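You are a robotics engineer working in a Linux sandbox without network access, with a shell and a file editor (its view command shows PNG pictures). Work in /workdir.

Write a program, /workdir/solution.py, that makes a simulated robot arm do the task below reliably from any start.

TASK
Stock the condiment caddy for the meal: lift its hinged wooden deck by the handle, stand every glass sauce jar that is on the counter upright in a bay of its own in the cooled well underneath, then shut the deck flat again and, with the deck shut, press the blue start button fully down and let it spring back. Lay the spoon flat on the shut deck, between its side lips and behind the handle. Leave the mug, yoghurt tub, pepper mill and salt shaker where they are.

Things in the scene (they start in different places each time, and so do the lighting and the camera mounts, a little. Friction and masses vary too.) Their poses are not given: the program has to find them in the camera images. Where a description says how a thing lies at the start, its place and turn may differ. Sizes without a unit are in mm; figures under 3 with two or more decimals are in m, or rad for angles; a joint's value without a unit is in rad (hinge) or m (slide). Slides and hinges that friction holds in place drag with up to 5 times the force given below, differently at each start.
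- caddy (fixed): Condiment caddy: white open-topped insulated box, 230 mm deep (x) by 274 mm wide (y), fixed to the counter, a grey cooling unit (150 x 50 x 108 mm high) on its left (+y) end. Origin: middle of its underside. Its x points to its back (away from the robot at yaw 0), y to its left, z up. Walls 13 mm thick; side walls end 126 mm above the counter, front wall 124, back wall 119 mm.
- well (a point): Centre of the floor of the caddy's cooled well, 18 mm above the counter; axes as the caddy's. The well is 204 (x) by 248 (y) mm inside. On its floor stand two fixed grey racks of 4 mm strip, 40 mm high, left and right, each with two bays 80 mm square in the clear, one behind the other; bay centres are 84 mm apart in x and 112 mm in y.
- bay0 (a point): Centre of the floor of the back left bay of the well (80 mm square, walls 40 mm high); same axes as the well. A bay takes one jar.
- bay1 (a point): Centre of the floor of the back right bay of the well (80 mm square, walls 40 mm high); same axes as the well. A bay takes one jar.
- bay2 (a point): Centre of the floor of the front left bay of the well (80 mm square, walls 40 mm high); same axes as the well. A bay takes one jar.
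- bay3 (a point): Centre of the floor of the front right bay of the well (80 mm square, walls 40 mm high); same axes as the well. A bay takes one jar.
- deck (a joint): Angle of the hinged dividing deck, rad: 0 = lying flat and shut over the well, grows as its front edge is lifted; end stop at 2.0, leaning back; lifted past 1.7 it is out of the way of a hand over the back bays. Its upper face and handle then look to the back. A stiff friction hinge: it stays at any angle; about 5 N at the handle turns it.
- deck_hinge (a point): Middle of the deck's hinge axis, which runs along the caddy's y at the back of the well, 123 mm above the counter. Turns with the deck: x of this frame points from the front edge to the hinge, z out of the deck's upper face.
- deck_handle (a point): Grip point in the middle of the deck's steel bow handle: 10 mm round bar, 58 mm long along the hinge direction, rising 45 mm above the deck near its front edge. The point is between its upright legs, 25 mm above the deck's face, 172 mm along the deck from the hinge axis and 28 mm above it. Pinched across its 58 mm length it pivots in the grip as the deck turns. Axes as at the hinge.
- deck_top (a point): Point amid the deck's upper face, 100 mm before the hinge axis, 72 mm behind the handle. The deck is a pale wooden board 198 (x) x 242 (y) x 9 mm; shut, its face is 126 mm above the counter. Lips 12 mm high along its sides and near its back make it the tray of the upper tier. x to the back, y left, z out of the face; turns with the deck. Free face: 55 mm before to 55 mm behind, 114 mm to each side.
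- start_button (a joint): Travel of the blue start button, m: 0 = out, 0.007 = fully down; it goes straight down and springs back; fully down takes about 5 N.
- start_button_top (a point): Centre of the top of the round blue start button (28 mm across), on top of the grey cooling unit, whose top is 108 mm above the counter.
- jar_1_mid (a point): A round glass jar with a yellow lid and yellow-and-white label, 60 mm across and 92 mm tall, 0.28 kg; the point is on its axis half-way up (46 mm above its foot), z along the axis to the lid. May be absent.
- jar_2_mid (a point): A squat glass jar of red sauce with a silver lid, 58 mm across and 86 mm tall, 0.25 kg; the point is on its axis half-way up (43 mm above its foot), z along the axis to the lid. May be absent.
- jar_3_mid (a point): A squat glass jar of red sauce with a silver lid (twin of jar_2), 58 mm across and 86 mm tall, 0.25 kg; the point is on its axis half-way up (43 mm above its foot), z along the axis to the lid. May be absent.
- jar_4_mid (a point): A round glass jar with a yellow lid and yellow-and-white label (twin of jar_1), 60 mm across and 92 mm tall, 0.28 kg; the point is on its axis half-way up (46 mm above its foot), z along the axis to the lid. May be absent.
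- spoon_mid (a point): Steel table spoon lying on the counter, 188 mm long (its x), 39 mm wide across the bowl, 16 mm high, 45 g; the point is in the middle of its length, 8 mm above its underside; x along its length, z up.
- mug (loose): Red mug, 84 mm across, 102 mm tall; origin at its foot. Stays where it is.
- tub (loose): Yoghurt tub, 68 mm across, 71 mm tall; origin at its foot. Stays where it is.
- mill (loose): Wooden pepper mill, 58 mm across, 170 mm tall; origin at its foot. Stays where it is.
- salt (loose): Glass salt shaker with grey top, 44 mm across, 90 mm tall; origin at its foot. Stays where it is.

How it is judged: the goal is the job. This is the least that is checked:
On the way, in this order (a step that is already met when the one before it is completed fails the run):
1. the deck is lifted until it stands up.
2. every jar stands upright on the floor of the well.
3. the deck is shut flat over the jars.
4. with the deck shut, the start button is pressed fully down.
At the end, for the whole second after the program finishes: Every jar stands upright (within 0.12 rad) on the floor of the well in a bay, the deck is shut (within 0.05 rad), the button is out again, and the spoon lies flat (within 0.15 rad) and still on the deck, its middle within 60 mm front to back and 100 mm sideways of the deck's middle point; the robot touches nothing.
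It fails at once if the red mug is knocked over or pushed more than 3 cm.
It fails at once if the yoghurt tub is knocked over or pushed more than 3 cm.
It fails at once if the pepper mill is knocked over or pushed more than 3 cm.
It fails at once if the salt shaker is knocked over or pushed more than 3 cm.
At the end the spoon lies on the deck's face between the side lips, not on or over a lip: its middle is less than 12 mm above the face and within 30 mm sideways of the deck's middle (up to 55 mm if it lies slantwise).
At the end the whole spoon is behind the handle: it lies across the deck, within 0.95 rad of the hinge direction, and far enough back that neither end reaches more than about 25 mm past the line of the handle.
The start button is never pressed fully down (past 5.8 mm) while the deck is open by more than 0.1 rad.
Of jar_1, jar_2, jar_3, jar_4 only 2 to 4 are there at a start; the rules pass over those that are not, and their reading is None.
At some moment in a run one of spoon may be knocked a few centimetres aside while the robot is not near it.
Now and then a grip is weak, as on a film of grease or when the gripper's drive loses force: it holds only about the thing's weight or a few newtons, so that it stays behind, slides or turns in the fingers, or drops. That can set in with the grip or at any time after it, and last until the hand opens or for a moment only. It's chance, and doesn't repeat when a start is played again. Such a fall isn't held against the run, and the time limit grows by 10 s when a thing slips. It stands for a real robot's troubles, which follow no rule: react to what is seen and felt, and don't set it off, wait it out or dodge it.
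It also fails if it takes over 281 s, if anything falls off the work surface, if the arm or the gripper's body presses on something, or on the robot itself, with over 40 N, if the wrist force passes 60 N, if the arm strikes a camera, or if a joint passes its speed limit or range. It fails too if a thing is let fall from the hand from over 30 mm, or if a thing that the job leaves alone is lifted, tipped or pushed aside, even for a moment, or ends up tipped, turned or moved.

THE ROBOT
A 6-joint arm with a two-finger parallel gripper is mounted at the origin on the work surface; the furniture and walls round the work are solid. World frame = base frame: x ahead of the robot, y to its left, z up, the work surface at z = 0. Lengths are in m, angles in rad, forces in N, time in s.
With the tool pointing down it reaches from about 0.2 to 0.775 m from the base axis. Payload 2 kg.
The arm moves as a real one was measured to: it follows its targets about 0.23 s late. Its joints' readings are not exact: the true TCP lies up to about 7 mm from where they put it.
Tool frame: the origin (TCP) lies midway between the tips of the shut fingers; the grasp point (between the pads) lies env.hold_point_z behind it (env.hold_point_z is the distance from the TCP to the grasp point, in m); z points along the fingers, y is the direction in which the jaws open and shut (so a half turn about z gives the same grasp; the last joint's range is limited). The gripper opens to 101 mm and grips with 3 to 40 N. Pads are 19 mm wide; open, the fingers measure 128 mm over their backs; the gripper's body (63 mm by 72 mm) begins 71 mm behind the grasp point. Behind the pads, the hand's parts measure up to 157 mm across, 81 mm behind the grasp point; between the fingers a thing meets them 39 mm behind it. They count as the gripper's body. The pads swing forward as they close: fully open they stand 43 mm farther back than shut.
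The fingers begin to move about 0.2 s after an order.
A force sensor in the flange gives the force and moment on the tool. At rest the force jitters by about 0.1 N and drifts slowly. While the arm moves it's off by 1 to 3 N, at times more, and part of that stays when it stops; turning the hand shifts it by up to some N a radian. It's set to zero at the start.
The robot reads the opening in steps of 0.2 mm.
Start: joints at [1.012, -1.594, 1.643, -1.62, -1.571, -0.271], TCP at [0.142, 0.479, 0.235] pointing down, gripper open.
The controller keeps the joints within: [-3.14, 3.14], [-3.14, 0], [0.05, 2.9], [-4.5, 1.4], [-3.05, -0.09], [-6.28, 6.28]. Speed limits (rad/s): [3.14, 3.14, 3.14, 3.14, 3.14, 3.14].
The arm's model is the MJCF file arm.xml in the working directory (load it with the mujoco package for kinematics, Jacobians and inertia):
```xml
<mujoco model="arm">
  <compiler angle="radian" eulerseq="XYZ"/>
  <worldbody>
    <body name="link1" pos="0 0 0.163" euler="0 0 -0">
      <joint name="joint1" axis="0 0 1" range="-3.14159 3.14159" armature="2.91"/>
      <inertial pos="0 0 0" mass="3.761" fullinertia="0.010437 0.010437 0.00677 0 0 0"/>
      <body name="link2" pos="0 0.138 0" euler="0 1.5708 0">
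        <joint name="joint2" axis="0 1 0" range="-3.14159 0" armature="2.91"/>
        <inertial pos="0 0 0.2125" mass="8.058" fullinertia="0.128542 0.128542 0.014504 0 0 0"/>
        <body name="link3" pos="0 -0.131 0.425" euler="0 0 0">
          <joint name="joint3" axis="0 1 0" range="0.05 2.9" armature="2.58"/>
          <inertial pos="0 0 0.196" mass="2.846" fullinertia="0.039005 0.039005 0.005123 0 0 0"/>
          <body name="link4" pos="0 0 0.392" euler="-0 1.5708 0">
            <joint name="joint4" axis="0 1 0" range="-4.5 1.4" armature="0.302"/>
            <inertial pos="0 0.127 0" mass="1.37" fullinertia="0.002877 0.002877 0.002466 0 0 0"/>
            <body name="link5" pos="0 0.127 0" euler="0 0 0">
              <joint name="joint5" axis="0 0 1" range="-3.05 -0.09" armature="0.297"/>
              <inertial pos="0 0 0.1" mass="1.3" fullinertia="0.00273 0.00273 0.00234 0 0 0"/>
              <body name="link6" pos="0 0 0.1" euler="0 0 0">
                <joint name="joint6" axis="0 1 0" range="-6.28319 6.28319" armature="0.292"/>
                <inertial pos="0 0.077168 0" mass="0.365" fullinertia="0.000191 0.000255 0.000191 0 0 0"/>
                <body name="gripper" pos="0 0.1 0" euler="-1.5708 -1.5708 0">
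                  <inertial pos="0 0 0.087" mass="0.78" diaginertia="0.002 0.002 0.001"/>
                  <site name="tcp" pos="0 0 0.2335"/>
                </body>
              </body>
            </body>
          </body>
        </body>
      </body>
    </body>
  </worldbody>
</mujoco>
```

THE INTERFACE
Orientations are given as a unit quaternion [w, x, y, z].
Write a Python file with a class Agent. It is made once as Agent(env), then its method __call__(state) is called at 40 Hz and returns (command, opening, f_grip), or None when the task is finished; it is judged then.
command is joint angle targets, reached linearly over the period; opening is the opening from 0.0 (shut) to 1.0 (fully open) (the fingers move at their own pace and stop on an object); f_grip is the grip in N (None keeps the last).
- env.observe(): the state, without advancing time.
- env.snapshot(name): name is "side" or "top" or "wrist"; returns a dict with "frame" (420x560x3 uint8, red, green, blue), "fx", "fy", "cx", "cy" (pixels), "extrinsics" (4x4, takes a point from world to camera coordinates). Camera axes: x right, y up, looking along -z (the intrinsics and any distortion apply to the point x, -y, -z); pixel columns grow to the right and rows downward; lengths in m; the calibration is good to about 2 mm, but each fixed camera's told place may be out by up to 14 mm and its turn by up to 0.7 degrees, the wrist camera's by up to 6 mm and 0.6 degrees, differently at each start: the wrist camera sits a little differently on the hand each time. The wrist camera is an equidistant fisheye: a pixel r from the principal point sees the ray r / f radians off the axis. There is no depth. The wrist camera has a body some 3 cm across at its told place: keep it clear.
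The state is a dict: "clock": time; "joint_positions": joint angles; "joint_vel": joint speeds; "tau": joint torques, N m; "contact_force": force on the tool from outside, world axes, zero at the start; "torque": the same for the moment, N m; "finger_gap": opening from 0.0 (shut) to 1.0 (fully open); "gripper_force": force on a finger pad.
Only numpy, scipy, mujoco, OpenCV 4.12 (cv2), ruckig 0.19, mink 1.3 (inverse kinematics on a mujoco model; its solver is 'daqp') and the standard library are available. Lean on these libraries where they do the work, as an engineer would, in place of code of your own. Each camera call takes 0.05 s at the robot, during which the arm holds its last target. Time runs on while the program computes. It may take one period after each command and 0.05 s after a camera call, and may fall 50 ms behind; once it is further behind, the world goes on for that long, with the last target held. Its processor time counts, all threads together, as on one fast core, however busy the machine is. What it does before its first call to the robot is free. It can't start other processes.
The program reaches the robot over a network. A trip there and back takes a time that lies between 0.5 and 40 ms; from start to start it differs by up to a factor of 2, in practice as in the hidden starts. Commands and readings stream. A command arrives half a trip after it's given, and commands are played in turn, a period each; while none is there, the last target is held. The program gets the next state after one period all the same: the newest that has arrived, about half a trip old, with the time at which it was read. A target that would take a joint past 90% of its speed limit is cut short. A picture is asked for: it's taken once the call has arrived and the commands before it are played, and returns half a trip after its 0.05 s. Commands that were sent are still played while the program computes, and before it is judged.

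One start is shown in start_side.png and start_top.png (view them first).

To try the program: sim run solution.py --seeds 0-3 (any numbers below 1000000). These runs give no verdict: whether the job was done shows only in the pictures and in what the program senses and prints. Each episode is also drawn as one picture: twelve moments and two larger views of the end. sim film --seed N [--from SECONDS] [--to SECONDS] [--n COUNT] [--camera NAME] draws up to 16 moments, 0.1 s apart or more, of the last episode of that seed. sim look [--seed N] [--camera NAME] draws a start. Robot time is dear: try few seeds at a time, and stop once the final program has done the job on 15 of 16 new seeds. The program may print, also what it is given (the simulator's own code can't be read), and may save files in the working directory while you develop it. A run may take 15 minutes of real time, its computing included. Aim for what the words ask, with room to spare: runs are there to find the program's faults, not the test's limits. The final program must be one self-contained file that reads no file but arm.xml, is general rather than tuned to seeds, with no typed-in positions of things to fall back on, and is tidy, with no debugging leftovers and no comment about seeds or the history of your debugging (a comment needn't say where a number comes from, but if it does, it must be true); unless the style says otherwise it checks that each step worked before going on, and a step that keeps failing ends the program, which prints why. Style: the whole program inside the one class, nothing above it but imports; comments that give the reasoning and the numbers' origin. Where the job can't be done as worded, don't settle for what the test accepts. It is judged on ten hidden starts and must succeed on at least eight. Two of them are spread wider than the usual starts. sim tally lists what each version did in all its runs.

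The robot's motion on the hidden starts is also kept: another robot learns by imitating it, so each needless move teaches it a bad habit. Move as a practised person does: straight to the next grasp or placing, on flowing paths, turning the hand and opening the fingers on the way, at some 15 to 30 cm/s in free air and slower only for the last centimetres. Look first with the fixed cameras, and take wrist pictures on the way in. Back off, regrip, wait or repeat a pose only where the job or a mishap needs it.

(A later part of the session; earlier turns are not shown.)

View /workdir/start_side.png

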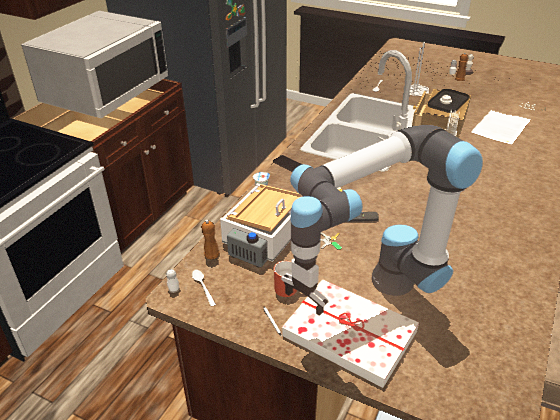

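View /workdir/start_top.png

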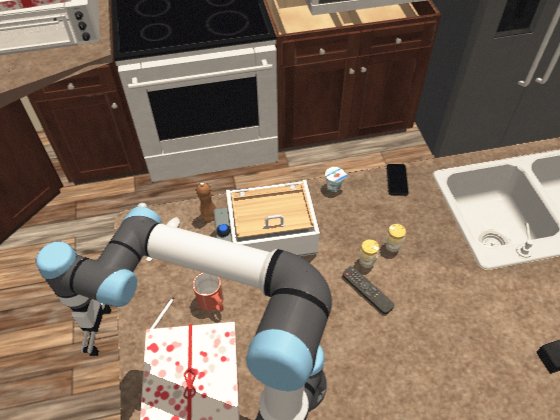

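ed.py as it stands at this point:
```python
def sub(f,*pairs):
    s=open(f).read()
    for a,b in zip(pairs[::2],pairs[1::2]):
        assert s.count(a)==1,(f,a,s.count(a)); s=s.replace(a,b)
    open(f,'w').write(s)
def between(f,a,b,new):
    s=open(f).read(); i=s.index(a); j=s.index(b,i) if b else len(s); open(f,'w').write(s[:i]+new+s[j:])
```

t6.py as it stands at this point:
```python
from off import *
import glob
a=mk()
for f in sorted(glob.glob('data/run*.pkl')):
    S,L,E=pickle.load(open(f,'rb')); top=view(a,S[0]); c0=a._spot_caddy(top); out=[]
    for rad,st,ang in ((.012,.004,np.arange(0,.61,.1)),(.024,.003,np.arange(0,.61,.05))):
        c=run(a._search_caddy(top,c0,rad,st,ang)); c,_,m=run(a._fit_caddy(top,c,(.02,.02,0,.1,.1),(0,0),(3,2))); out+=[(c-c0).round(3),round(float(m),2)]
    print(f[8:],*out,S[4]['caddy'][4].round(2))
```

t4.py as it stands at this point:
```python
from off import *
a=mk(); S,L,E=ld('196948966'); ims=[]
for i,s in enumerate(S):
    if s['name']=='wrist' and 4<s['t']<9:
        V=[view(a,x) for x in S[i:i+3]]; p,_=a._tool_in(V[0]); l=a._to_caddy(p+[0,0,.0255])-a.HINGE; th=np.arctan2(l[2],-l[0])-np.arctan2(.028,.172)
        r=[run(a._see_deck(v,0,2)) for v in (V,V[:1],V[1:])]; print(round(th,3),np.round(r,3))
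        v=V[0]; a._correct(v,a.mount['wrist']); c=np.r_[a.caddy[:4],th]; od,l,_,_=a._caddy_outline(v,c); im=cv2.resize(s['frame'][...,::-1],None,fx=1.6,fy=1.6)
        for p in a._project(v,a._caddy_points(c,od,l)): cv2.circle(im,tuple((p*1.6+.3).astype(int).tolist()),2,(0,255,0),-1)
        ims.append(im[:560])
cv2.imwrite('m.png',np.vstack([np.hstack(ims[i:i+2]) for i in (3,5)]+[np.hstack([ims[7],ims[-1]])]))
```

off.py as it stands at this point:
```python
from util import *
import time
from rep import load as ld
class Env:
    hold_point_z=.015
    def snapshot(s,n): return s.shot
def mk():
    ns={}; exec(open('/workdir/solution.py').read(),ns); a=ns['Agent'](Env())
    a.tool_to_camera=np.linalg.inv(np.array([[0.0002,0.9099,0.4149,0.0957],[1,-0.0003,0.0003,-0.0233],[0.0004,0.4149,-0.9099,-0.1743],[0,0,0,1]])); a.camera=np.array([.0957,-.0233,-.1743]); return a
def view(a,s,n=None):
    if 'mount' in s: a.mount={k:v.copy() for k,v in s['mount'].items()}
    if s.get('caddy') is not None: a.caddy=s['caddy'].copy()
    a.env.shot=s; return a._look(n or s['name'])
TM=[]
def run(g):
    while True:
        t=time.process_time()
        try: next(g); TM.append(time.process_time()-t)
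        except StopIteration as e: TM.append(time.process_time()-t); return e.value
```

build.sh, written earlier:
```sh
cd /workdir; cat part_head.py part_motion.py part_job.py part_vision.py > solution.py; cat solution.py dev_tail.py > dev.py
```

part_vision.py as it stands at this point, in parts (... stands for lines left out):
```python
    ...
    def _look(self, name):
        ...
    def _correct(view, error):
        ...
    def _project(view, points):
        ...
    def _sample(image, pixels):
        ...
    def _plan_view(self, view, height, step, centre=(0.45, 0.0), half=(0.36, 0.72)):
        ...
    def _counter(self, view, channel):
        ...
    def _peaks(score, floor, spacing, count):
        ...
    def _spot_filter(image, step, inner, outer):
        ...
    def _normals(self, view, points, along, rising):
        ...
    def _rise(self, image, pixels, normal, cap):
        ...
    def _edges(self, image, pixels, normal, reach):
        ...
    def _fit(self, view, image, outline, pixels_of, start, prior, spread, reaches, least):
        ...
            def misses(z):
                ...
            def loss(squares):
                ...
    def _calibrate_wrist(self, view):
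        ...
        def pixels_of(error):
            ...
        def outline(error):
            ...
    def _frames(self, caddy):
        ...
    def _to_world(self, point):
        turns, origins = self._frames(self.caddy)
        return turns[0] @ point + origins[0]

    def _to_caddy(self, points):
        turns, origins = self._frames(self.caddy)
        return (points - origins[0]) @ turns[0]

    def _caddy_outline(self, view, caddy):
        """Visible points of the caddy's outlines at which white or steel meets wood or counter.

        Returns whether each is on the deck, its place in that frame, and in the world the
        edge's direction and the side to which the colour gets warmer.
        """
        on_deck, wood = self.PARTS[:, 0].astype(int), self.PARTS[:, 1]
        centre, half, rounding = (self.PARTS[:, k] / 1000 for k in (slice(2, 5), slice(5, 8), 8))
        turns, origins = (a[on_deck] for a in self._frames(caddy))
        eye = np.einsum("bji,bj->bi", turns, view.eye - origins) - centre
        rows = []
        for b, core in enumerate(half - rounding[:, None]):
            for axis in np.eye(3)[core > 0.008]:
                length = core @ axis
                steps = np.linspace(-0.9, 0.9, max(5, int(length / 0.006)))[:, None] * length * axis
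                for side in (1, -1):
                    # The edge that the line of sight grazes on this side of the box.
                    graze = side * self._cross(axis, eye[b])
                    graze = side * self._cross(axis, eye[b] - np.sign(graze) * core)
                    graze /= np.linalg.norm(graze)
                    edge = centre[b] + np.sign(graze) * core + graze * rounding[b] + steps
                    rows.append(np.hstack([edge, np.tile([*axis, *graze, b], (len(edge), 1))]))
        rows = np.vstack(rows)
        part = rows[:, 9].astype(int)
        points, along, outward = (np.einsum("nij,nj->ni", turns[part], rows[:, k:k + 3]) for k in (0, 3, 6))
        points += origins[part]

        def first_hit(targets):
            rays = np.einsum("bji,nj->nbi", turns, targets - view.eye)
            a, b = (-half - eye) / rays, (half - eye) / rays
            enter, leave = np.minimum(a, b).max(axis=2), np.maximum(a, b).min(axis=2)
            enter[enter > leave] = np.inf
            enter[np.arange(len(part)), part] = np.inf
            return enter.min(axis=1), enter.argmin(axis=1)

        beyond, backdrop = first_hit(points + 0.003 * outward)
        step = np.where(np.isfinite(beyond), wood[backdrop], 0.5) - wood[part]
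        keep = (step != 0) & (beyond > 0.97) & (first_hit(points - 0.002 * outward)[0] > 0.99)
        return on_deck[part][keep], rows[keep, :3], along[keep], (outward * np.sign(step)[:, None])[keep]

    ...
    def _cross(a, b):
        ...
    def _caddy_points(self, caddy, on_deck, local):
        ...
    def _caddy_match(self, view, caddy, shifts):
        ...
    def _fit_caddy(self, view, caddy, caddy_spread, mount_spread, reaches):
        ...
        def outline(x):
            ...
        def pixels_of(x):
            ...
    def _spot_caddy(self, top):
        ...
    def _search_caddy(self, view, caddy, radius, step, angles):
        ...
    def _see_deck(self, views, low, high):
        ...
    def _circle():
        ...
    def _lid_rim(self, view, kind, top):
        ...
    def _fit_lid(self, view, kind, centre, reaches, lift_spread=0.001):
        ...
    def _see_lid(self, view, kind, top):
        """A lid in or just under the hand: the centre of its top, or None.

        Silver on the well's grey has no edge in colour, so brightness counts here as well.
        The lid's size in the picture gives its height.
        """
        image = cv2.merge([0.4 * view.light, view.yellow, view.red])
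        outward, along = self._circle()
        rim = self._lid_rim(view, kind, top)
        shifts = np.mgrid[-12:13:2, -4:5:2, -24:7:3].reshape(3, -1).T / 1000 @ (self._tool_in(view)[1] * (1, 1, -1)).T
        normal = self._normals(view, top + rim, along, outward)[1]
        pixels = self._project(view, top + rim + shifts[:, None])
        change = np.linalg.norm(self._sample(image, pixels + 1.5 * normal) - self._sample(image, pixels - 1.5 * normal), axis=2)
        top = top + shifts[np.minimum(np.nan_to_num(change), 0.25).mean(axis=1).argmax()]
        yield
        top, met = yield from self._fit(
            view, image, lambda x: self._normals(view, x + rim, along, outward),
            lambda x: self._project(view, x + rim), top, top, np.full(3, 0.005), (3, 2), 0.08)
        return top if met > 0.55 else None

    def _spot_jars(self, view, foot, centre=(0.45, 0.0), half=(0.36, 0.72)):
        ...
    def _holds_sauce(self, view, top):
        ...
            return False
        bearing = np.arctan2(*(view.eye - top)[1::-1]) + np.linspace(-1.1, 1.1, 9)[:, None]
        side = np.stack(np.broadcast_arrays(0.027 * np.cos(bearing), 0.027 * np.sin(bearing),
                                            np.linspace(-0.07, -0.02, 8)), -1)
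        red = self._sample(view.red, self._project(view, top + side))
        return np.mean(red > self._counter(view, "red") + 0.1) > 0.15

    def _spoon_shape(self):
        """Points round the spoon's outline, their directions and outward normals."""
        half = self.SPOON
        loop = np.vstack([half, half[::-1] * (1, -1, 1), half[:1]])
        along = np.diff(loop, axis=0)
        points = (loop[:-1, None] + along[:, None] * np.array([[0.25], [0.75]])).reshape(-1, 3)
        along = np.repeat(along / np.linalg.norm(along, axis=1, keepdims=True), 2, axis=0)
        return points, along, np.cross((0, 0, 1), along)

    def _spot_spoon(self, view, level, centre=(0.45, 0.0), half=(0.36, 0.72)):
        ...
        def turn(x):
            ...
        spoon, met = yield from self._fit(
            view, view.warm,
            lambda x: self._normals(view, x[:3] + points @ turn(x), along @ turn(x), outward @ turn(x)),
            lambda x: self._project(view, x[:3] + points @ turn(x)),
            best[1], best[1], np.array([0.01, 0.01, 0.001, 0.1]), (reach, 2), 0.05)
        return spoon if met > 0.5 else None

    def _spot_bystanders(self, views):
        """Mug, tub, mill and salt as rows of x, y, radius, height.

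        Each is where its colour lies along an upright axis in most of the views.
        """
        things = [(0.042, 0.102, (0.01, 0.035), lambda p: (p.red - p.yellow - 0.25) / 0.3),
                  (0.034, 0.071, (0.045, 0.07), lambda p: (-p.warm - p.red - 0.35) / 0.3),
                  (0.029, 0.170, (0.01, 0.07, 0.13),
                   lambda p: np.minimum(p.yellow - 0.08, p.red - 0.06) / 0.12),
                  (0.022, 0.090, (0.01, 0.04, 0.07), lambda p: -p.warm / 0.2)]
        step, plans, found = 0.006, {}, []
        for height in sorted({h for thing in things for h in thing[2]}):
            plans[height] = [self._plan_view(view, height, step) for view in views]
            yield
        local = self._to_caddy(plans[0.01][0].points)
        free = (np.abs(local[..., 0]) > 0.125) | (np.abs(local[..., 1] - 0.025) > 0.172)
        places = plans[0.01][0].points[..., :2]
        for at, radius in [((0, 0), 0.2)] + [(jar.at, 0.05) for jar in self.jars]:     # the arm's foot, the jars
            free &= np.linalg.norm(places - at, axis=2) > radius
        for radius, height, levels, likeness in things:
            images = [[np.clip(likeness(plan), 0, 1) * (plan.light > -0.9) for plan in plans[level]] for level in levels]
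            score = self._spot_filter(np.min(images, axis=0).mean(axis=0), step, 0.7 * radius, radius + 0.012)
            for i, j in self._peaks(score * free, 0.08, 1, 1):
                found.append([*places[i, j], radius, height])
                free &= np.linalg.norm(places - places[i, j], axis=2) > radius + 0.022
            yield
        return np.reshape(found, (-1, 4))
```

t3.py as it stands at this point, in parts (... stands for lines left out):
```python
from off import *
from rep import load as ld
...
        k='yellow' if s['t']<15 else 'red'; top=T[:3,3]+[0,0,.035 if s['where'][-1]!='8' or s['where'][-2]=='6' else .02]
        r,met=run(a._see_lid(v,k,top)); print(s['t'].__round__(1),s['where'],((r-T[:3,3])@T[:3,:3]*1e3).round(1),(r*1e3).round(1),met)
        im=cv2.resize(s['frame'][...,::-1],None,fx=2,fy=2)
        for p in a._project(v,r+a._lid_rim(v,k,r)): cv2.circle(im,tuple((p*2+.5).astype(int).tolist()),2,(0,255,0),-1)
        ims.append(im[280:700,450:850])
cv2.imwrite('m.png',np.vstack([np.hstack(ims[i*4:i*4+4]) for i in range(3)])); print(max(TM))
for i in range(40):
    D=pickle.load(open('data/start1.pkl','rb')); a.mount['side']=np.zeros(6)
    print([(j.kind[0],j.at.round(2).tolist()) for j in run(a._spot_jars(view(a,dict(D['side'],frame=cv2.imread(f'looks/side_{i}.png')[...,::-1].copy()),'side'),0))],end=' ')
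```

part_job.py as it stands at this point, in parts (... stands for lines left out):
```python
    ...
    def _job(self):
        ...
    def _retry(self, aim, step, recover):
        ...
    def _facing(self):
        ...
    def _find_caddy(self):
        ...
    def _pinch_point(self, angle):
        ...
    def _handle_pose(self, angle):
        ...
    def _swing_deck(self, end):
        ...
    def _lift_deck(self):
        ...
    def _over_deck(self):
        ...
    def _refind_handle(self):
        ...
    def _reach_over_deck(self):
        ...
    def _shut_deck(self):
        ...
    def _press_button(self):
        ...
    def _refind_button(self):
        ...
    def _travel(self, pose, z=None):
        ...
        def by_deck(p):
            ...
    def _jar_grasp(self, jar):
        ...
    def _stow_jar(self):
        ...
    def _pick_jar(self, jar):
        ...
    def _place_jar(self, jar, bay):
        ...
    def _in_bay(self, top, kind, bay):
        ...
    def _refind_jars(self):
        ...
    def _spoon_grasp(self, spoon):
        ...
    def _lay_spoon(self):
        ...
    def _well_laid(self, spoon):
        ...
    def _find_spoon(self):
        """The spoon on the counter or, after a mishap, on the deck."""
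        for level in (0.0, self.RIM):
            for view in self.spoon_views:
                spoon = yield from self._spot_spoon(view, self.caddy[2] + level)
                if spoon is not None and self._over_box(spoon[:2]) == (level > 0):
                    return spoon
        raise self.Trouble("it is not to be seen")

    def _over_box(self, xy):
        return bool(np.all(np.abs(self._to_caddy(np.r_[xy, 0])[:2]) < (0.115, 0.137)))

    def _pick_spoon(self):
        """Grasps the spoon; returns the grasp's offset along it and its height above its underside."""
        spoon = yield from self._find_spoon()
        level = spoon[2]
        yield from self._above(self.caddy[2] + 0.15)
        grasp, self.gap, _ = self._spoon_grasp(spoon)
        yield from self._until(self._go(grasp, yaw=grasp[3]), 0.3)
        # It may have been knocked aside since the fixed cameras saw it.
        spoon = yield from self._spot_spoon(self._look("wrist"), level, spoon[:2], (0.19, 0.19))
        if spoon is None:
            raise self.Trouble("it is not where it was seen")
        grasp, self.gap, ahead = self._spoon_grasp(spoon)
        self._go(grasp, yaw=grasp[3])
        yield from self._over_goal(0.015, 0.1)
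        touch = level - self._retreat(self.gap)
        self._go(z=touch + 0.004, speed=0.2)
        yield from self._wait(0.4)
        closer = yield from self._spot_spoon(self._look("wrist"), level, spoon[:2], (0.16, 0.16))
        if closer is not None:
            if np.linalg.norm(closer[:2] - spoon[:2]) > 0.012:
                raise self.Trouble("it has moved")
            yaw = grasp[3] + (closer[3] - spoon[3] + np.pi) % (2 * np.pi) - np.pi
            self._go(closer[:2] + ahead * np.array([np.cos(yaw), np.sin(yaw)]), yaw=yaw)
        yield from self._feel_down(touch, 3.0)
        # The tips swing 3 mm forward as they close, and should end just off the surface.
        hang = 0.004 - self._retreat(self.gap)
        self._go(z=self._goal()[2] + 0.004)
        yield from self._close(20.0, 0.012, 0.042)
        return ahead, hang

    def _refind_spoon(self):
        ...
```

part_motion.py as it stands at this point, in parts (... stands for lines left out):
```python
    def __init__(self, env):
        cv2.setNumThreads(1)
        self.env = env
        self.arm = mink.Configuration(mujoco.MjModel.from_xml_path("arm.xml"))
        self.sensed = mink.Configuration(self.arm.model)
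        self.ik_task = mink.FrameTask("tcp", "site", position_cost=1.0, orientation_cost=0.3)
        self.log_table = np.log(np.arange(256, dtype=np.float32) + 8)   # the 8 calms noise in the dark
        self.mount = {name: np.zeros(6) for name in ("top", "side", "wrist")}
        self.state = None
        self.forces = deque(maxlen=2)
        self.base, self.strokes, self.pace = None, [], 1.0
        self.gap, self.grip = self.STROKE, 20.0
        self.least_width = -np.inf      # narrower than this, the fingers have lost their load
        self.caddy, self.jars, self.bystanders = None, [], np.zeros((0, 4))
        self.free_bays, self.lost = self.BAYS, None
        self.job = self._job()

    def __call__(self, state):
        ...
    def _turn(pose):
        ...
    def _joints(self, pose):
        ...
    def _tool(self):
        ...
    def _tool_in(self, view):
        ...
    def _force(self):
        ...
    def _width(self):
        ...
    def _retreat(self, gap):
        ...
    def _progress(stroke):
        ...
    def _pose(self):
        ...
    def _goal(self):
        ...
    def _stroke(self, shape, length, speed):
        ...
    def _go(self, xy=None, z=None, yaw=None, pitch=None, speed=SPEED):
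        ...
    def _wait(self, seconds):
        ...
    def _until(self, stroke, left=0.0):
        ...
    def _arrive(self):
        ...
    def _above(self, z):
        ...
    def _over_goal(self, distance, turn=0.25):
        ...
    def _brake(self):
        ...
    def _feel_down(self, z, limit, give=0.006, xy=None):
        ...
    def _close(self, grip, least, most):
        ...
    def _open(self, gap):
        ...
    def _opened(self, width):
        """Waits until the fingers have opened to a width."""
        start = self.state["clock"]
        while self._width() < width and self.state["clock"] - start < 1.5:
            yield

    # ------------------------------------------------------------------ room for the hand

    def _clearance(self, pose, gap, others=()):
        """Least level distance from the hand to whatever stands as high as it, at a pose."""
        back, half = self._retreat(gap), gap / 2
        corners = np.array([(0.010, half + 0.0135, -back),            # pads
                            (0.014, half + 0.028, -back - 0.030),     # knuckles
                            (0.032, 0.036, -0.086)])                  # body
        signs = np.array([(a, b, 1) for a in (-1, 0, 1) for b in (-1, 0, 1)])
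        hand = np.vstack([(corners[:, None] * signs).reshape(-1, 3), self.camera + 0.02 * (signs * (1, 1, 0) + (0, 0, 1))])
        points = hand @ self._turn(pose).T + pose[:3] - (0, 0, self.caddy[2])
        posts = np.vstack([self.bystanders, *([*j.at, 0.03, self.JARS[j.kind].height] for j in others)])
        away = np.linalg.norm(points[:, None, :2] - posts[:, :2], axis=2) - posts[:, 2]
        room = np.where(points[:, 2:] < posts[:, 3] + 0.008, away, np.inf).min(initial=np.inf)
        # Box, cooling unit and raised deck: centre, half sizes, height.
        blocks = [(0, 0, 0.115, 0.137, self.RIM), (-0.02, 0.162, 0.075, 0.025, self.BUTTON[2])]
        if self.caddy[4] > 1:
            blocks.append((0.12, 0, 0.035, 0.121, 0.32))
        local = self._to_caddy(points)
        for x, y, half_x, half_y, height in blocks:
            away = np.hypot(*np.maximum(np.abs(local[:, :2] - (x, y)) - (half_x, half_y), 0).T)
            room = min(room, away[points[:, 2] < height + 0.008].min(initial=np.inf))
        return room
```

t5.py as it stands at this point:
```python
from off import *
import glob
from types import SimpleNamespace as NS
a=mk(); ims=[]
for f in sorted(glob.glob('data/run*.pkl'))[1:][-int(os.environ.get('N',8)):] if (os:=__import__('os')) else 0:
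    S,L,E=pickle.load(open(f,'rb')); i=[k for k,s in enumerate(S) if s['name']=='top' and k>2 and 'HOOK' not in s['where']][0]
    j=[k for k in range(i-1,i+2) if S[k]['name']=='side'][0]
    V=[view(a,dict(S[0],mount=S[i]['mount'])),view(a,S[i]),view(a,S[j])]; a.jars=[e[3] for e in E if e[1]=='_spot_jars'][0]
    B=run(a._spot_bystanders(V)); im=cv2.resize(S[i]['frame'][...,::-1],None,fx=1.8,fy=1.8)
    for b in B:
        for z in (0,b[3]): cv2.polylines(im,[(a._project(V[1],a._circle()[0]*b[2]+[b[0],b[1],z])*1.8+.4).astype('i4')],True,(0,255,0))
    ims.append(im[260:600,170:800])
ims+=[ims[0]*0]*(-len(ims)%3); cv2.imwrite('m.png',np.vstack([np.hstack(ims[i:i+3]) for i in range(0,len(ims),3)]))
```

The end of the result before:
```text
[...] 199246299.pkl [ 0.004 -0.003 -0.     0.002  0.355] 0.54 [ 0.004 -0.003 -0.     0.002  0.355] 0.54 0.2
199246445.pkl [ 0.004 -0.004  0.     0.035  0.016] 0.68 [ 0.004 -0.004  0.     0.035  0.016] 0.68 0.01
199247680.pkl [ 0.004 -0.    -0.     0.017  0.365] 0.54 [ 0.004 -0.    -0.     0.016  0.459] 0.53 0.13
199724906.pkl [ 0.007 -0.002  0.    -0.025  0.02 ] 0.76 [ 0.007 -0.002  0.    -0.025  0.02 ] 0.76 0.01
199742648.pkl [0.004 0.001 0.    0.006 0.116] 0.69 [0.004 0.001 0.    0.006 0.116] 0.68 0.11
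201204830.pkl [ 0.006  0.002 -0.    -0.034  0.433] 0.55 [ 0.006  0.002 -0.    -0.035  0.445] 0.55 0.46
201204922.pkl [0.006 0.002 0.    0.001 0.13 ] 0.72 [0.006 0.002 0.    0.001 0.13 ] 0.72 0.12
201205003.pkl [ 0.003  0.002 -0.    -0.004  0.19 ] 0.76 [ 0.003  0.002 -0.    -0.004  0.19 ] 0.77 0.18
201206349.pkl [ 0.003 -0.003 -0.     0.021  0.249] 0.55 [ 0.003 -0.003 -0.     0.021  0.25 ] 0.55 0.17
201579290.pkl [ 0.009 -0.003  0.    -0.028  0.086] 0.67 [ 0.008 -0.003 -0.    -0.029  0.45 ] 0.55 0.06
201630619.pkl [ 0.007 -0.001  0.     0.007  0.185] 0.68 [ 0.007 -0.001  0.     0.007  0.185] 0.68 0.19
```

```bash
cd /workdir; python - <<'E'
from ed import *
sub('part_vision.py','''        def first_hit(targets):
''','''        def first_hit(targets):
            """How far behind each target the sight line first meets another part, and which."""
''','''            return enter.min(axis=1), enter.argmin(axis=1)''','''            return (enter.min(axis=1) - 1) * np.linalg.norm(targets - view.eye, axis=1), enter.argmin(axis=1)''',
'(beyond > 0.97) & (first_hit(points - 0.002 * outward)[0] > 0.99)','(beyond > -0.008) & (first_hit(points - 0.002 * outward)[0] > -0.003)')
E
sh build.sh; python t6.py; python t4.py; cat > t7.py <<'E'
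from off import *
a=mk(); D=pickle.load(open('data/start1.pkl','rb')); ims=[]
for i in range(40):
    s=dict(D['top'],frame=cv2.imread(f'looks/top_{i}.png')[...,::-1].copy(),name='top'); v=view(a,s)
    c0=a._spot_caddy(v); c=run(a._search_caddy(v,c0,.016,.004,np.arange(0,.61,.05))); c,_,m=run(a._fit_caddy(v,c,(.02,.02,0,.1,.1),(0,0),(3,2)))
    J=run(a._spot_jars(v,0))
    p=a._plan_view(v,.071,.003); rough=np.abs(p.warm-cv2.blur(p.warm,(5,5))); lik=np.clip(-p.warm/.2,0,1)*(p.light>0)
    blue=np.clip((-p.warm-p.red-.55)/.15,0,1)*(p.light>-.3)
    sc=a._spot_filter(lik,.003,.03,.042)*cv2.blur(np.abs(blue-cv2.blur(blue,(7,7))),(17,17))
    pk=list(a._peaks(sc,0,20,2)); print(i,c[4].round(2),round(float(m),2),len(J),[(p.points[k][:2].round(2).tolist(),round(float(sc[k]),3)) for k in pk])
E
python t7.py
```

```text
193198302.pkl [ 0.008 -0.001  0.     0.009  0.149] 0.8 [ 0.008 -0.001  0.     0.009  0.149] 0.8 0.14
196948966.pkl [ 0.006  0.001 -0.    -0.031  0.044] 0.78 [ 0.005  0.001 -0.    -0.034  0.049] 0.78 0.01
199246232.pkl [ 0.006  0.001 -0.     0.032  0.012] 0.85 [ 0.006  0.001 -0.     0.032  0.012] 0.85 -0.0
199246299.pkl [ 0.004 -0.003 -0.     0.003  0.191] 0.8 [ 0.004 -0.003 -0.     0.003  0.191] 0.8 0.2
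199246445.pkl [ 0.004 -0.004  0.     0.036  0.017] 0.81 [ 0.004 -0.004  0.     0.036  0.017] 0.8 0.01
199247680.pkl [ 0.005 -0.    -0.     0.019  0.098] 0.81 [ 0.005 -0.    -0.     0.019  0.098] 0.81 0.13
199724906.pkl [ 0.007 -0.002  0.    -0.025  0.02 ] 0.85 [ 0.007 -0.002  0.    -0.025  0.021] 0.85 0.01
199742648.pkl [0.004 0.001 0.    0.007 0.117] 0.79 [0.004 0.001 0.    0.007 0.117] 0.79 0.11
201204830.pkl [ 0.006  0.002 -0.    -0.033  0.084] 0.82 [ 0.006  0.002 -0.    -0.033  0.084] 0.82 0.46
201204922.pkl [0.006 0.002 0.    0.    0.13 ] 0.79 [0.006 0.002 0.    0.    0.13 ] 0.79 0.12
201205003.pkl [ 0.003  0.002 -0.    -0.005  0.19 ] 0.83 [ 0.003  0.002 -0.    -0.005  0.19 ] 0.83 0.18
201206349.pkl [ 0.003 -0.003 -0.     0.021  0.194] 0.78 [ 0.003 -0.003 -0.     0.021  0.194] 0.78 0.17
201579290.pkl [ 0.009 -0.003  0.    -0.029  0.087] 0.79 [ 0.009 -0.003  0.    -0.029  0.087] 0.79 0.06
201630619.pkl [ 0.007 -0.001  0.     0.008  0.185] 0.81 [ 0.007 -0.001  0.     0.008  0.185] 0.81 0.19
0.028 [0.018 0.018 0.036]
0.1 [0.09  0.09  0.186]
0.316 [0.306 0.3   0.396]
0.547 [0.528 0.528 0.63 ]
0.779 [0.852 0.75  0.846]
1.013 [1.08  0.978 1.08 ]
1.245 [1.302 1.2   1.302]
1.478 [1.524 1.434 1.524]
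1.698 [1.686 1.644 1.692]
1.778 [1.722 1.722 1.734]
0 0.15 0.8 3 [([0.68, -0.28], 0.197), ([0.68, 0.39], 0.105)]
1 0.02 0.81 2 [([0.72, -0.26], 0.229), ([0.68, 0.43], 0.115)]
2 0.03 0.81 4 [([0.71, -0.19], 0.19), ([0.67, 0.41], 0.1)]
3 0.0 0.84 2 [([0.67, -0.23], 0.226), ([0.67, 0.41], 0.095)]
4 0.09 0.81 2 [([0.65, -0.22], 0.222), ([0.64, 0.4], 0.094)]
5 0.21 0.76 2 [([0.65, -0.22], 0.211), ([0.65, 0.41], 0.117)]
6 0.01 0.84 3 [([0.71, -0.28], 0.201), ([0.72, 0.43], 0.101)]
7 0.13 0.79 2 [([0.73, -0.25], 0.212), ([0.66, 0.44], 0.11)]
8 0.16 0.73 4 [([0.66, -0.28], 0.23), ([0.66, 0.41], 0.099)]
9 0.21 0.8 4 [([0.67, -0.25], 0.208), ([0.7, 0.39], 0.094)]
10 0.1 0.79 2 [([0.68, -0.19], 0.205), ([0.64, 0.43], 0.109)]
11 0.2 0.78 4 [([0.65, -0.22], 0.223), ([0.69, 0.41], 0.1)]
12 0.1 0.8 4 [([0.66, -0.23], 0.237), ([0.68, 0.42], 0.101)]
13 0.18 0.8 3 [([0.73, -0.2], 0.192), ([0.71, 0.41], 0.08)]
14 0.07 0.81 3 [([0.68, -0.36], 0.244), ([0.67, 0.41], 0.098)]
15 0.08 0.79 4 [([0.64, -0.23], 0.211), ([0.69, 0.41], 0.094)]
16 0.13 0.81 4 [([0.7, -0.4], 0.22), ([0.69, 0.41], 0.112)]
17 0.07 0.83 3 [([0.71, -0.25], 0.225), ([0.68, 0.41], 0.103)]
18 0.14 0.8 2 [([0.65, -0.25], 0.221), ([0.7, 0.39], 0.094)]
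19 0.11 0.76 2 [([0.68, -0.21], 0.222), ([0.65, 0.41], 0.086)]
20 0.19 0.83 4 [([0.66, -0.21], 0.193), ([0.65, 0.41], 0.102)]
21 0.1 0.8 4 [([0.68, -0.23], 0.245), ([0.67, 0.42], 0.107)]
22 0.12 0.83 4 [([0.68, -0.35], 0.226), ([0.66, 0.41], 0.118)]
23 0.16 0.8 2 [([0.66, -0.26], 0.187), ([0.69, 0.43], 0.1)]
24 0.08 0.82 4 [([0.68, -0.28], 0.21), ([0.69, 0.41], 0.107)]
25 0.07 0.79 4 [([0.71, -0.2], 0.197), ([0.68, 0.41], 0.091)]
26 0.13 0.82 4 [([0.7, -0.23], 0.203), ([0.69, 0.42], 0.117)]
27 0.2 0.81 3 [([0.66, -0.22], 0.23), ([0.68, 0.41], 0.092)]
28 0.23 0.79 2 [([0.69, -0.25], 0.241), ([0.66, 0.44], 0.095)]
29 0.08 0.79 3 [([0.66, -0.24], 0.21), ([0.66, 0.39], 0.097)]
30 0.07 0.78 2 [([0.7, -0.24], 0.207), ([0.7, 0.39], 0.112)]
31 0.16 0.81 2 [([0.69, -0.21], 0.219), ([0.69, 0.4], 0.097)]
32 0.04 0.79 2 [([0.69, -0.2], 0.231), ([0.67, 0.42], 0.112)]
33 0.08 0.8 2 [([0.65, -0.25], 0.241), ([0.65, 0.41], 0.102)]
34 0.11 0.79 4 [([0.72, -0.26], 0.198), ([0.67, 0.42], 0.107)]
35 0.05 0.82 2 [([0.71, -0.22], 0.231), ([0.68, 0.42], 0.112)]
36 0.06 0.8 3 [([0.69, -0.25], 0.232), ([0.69, 0.39], 0.099)]
37 0.17 0.83 2 [([0.67, -0.19], 0.198), ([0.68, 0.4], 0.098)]
38 0.09 0.82 3 [([0.67, -0.35], 0.23), ([0.7, 0.41], 0.084)]
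39 0.02 0.83 3 [([0.71, -0.41], 0.23), ([0.69, 0.39], 0.105)]
```

```bash
cd /workdir; python - <<'E'
from ed import *
between('part_vision.py','    def _spot_bystanders',None,'''    def _spot_tub(self, top):
        """The tub, by its lid: a pale disc streaked with blue."""
        step = 0.003
        plan = self._plan_view(top, 0.071, step)
        pale = np.clip(-plan.warm / 0.2, 0, 1) * (plan.light > 0)
        blue = np.clip((-plan.warm - plan.red - 0.55) / 0.15, 0, 1) * (plan.light > -0.3)
        streaks = cv2.blur(np.abs(blue - cv2.blur(blue, (7, 7))), (17, 17))
        score = self._spot_filter(pale, step, 0.03, 0.042) * streaks
        return [[*plan.points[i, j, :2], 0.036, 0.071] for i, j in self._peaks(score, 0.1, 1, 1)]

    def _spot_bystanders(self, views):
        """Tub, mug, mill and salt as rows of x, y, radius, height; the first view is from the top.

        The last three are where their colour lies along an upright axis in most of the views.
        """
        things = [(0.042, 0.102, (0.01, 0.04), lambda p: (p.red - p.yellow - 0.2) / 0.3),
                  (0.029, 0.170, (0.01, 0.07, 0.13), lambda p: np.minimum(p.yellow - 0.08, p.red - 0.06) / 0.12),
                  (0.022, 0.090, (0.01, 0.04, 0.07), lambda p: -p.warm / 0.2)]
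        step, plans, found = 0.006, {}, self._spot_tub(views[0])
        for level in (0.01, 0.04, 0.07, 0.13):
            yield
            plans[level] = [self._plan_view(view, level, step) for view in views]
        points = plans[0.01][0].points
        local = self._to_caddy(points)
        free = (np.abs(local[..., 0]) > 0.125) | (np.abs(local[..., 1] - 0.025) > 0.172)
        for radius, height, levels, likeness in things:
            yield
            # Not at the arm's foot, nor where something else has been found.
            for x, y, taken, _ in [(0, 0, 0.2, 0), *found, *self._posts(self.jars)]:
                free &= np.linalg.norm(points[..., :2] - (x, y), axis=2) > taken + radius
            images = [[np.clip(likeness(plan), 0, 1) * (plan.light > -0.9) for plan in plans[level]] for level in levels]
            score = self._spot_filter(np.min(images, axis=0).mean(axis=0), step, 0.7 * radius, radius + 0.012)
            found += [[*points[i, j, :2], radius, height] for i, j in self._peaks(score * free, 0.08, 1, 1)]
        return found
''')
sub('part_vision.py','    def _spoon_shape','''    def _spot_fallen(self, view, kind, centre, half, standing):
        """A jar on its side on the counter or the racks: its middle and its lid's bearing, or None.

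        It is a rectangle of edges with the jar's colour at the right end. Things that stand
        look much the same from aside, so their colour is blotted out.
        """
        step, size, best = 0.003, self.JARS[kind], (0.7, None)
        x, y = np.mgrid[-22:23, -22:23] * step
        for on_racks in (False, True):
            level = self.caddy[2] + size.width / 2 + on_racks * (self.FLOOR + 0.04)
            plan = self._plan_view(view, level, step, centre, (half, half))
            colour = np.clip((plan.yellow - plan.red - 0.1) / 0.25 if kind == "yellow" else plan.red / 0.15 - 0.4, 0, 1)
            colour *= plan.light > -0.9
            for px, py, radius, height in standing:
                axis = np.array([[px, py, 0], [px, py, height]]) - view.eye
                ends = view.eye + axis * ((level - view.eye[2]) / axis[:, 2:]) - plan.points[0, 0]
                cv2.line(colour, *np.int32(ends[:, 1::-1] / step).tolist(), 0, int(2.6 * radius / step))
            image = cv2.merge([np.float32(c) for c in (0.4 * plan.light, plan.yellow, plan.red)])
            slope = [cv2.Sobel(image, -1, *order) / 4 for order in ((0, 1), (1, 0))]
            allowed = self._over_box(plan.points) == on_racks
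            for yaw in np.arange(0, 2 * np.pi, np.pi / 24):
                c, s = np.cos(yaw), np.sin(yaw)
                u, v = (x * c + y * s) / (size.height / 2), np.abs(y * c - x * s) / (size.width / 2)
                across, along = (np.minimum(np.linalg.norm(a * slope[0] + b * slope[1], axis=2) / 0.15, 1)
                                 for a, b in ((-s, c), (c, s)))
                lid, body = (u > 0.75) & (u < 0.98) & (v < 0.75), (u > -0.85) & (u < 0.1) & (v < 0.75)
                own, other = (lid, body) if kind == "yellow" else (body, lid)
                around = (np.abs(u) < 1.4) & (v < 1.5) & ((np.abs(u) > 1.2) | (v > 1.2))
                sides, caps = (np.abs(u) < 0.8) & (np.abs(v - 0.97) < 0.06), (np.abs(np.abs(u) - 1) < 0.04) & (v < 0.7)
                score = (cv2.filter2D(colour, -1, own / own.sum() - 0.3 * other / other.sum() - around / around.sum())
                         + cv2.filter2D(across, -1, 0.4 * sides / sides.sum()) + cv2.filter2D(along, -1, 0.2 * caps / caps.sum()))
                _, high, _, (j, i) = cv2.minMaxLoc(score * allowed)
                if high > best[0]:
                    best = high, np.r_[plan.points[i, j], yaw]
                yield
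        self.DBG = best[0]
        return best[1]

    def _spoon_shape''',
'np.mgrid[-12:13:2, -4:5:2, -24:7:3]','np.mgrid[-12:13:2, -10:11:2, -24:7:3]',
'''        return top if met > 0.55 else None
''','''        # A jar that stands on its head shows a circle too, but of its sauce's colour.
        face = self._project(view, top + 0.6 * rim * (1, 1, 0))
        yellow, red = (np.median(self._sample(channel, face)) for channel in (view.yellow, view.red))
        return top if met > 0.55 and (yellow - red > 0.3 if kind == "yellow" else red < 0.15) else None
''')
between('part_job.py','    def _over_box','    def _pick_spoon','')
sub('part_vision.py','    def _caddy_outline','''    def _over_box(self, points):
        return np.all(np.abs(self._to_caddy(points)[..., :2]) < (0.115, 0.137), axis=-1)

    def _caddy_outline''')
sub('part_job.py','self._over_box(spoon[:2])','self._over_box(spoon[:3])')
sub('part_motion.py','''        posts = np.vstack([self.bystanders, *([*j.at, 0.03, self.JARS[j.kind].height] for j in others)])
''','''        posts = np.reshape(self.bystanders + self._posts(others), (-1, 4))
''','None, [], np.zeros((0, 4))','None, [], []','    def _clearance','''    def _posts(self, jars):
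        return [[*jar.at, self.JARS[jar.kind].width / 2, self.JARS[jar.kind].height] for jar in jars]

    def _clearance''','''        # Box, cooling unit and raised deck: centre, half sizes, height.
        blocks = [(0, 0, 0.115, 0.137, self.RIM), (-0.02, 0.162, 0.075, 0.025, self.BUTTON[2])]
''','''        # Walls, cooling unit and raised deck: centre, half sizes, height.
        blocks = [(0, side * 0.1305, 0.115, 0.0065, self.RIM) for side in (-1, 1)]
        blocks += [(side * 0.1085, 0, 0.0065, 0.137, self.RIM) for side in (-1, 1)]
        blocks.append((-0.02, 0.162, 0.075, 0.025, self.BUTTON[2]))
''','''            away = np.hypot(*np.maximum(np.abs(local[:, :2] - (x, y)) - (half_x, half_y), 0).T)
''','''            outside = np.abs(local[:, :2] - (x, y)) - (half_x, half_y)
            away = np.hypot(*np.maximum(outside, 0).T) + np.minimum(outside.max(axis=1), 0)
''','''        signs = np.array([(a, b, 1) for a in (-1, 0, 1) for b in (-1, 0, 1)])
''','''        signs = np.array([(a, b, 1) for a in (-1, 0, 1) for b in np.linspace(-1, 1, 9)])
''')
E
sh build.sh; cat > t8.py <<'E'
from off import *
a=mk(); ims=[]
for n in sys.argv[1:] if (sys:=__import__('sys')) else 0:
    S,L,E=ld(n); s=S[-3]; v=view(a,s); p=a._tool_in(v)[0]; J=run(a._spot_jars(v,a.caddy[2])); B=[list(b) for b in [e[3] for e in E if e[1]=='_spot_bystanders'][0]]
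    im=s['frame'][...,::-1].copy()
    for k in ('yellow','red'):
        r=run(a._spot_fallen(v,k,p[:2]-[.05,0],.27,a._posts(J)+B)); 
        bays=[run(a._see_lid(v,k,a._to_world(np.r_[b,a.FLOOR+a.JARS[k].height+.004]))) for b in a.BAYS]
        print(n,k,r,a.DBG,bays,[(j.kind,j.at.round(3)) for j in J] if k=='red' else '')
        if r is not None:
            q=a._project(v,r[:3]+np.outer([-.045,.045],[np.cos(r[3]),np.sin(r[3]),0])).astype(int).tolist(); cv2.arrowedLine(im,*q,(0,255,0) if k=='yellow' else (255,0,0),2)
    ims.append(im)
ims+=[ims[0]*0]*(-len(ims)%3); cv2.imwrite('m.png',np.vstack([np.hstack(ims[i:i+3]) for i in range(0,len(ims),3)])); print(max(TM))
E
python t8.py 201204922 201205003 201204830 201206349 201579290 201630619; N=14 python t5.py; cp m.png m2.png;  python t8.py 201204922 201205003 201204830 201206349 201579290 201630619 >/dev/null
```

View /workdir/m.png

View /workdir/m2.png

```text
201204922 yellow None 0.7 [None, None, None, None] 
201204922 red None 0.7 [None, None, array([0.4922, 0.0686, 0.0736]), None] [('red', array([ 0.563, -0.373])), ('red', array([ 0.39 , -0.408]))]
201205003 yellow None 0.7 [None, None, None, None] 
201205003 red [ 0.6976 -0.2386  0.032   3.1416] 0.7228304085640793 [None, None, None, None] [('yellow', array([ 0.447, -0.194])), ('yellow', array([ 0.531, -0.392])), ('red', array([ 0.594, -0.315])), ('red', array([ 0.451, -0.484]))]
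201204830 yellow [ 0.4594 -0.2269  0.0327  1.8326] 1.1905558705426427 [None, None, None, None] 
201204830 red None 0.7 [None, None, None, None] [('yellow', array([ 0.423, -0.396]))]
201206349 yellow [ 0.2445 -0.1464  0.0337  1.309 ] 1.1815295028428423 [None, None, None, None] 
201206349 red None 0.7 [None, None, None, None] [('yellow', array([ 0.455, -0.377])), ('yellow', array([ 0.5  , -0.452])), ('red', array([ 0.344, -0.351])), ('red', array([ 0.399, -0.463]))]
201579290 yellow [ 0.3382 -0.1832  0.0331  1.8326] 1.4379475669673385 [None, None, None, None] 
201579290 red None 0.7 [None, None, None, None] [('yellow', array([ 0.569, -0.423])), ('red', array([ 0.361, -0.443]))]
201630619 yellow None 0.7 [None, None, None, None] 
201630619 red [0.4906 0.0106 0.0905 1.7017] 0.8532737685179286 [None, None, None, None] [('yellow', array([ 0.439, -0.358])), ('red', array([ 0.51 , -0.428]))]
0.014278651000000142
```

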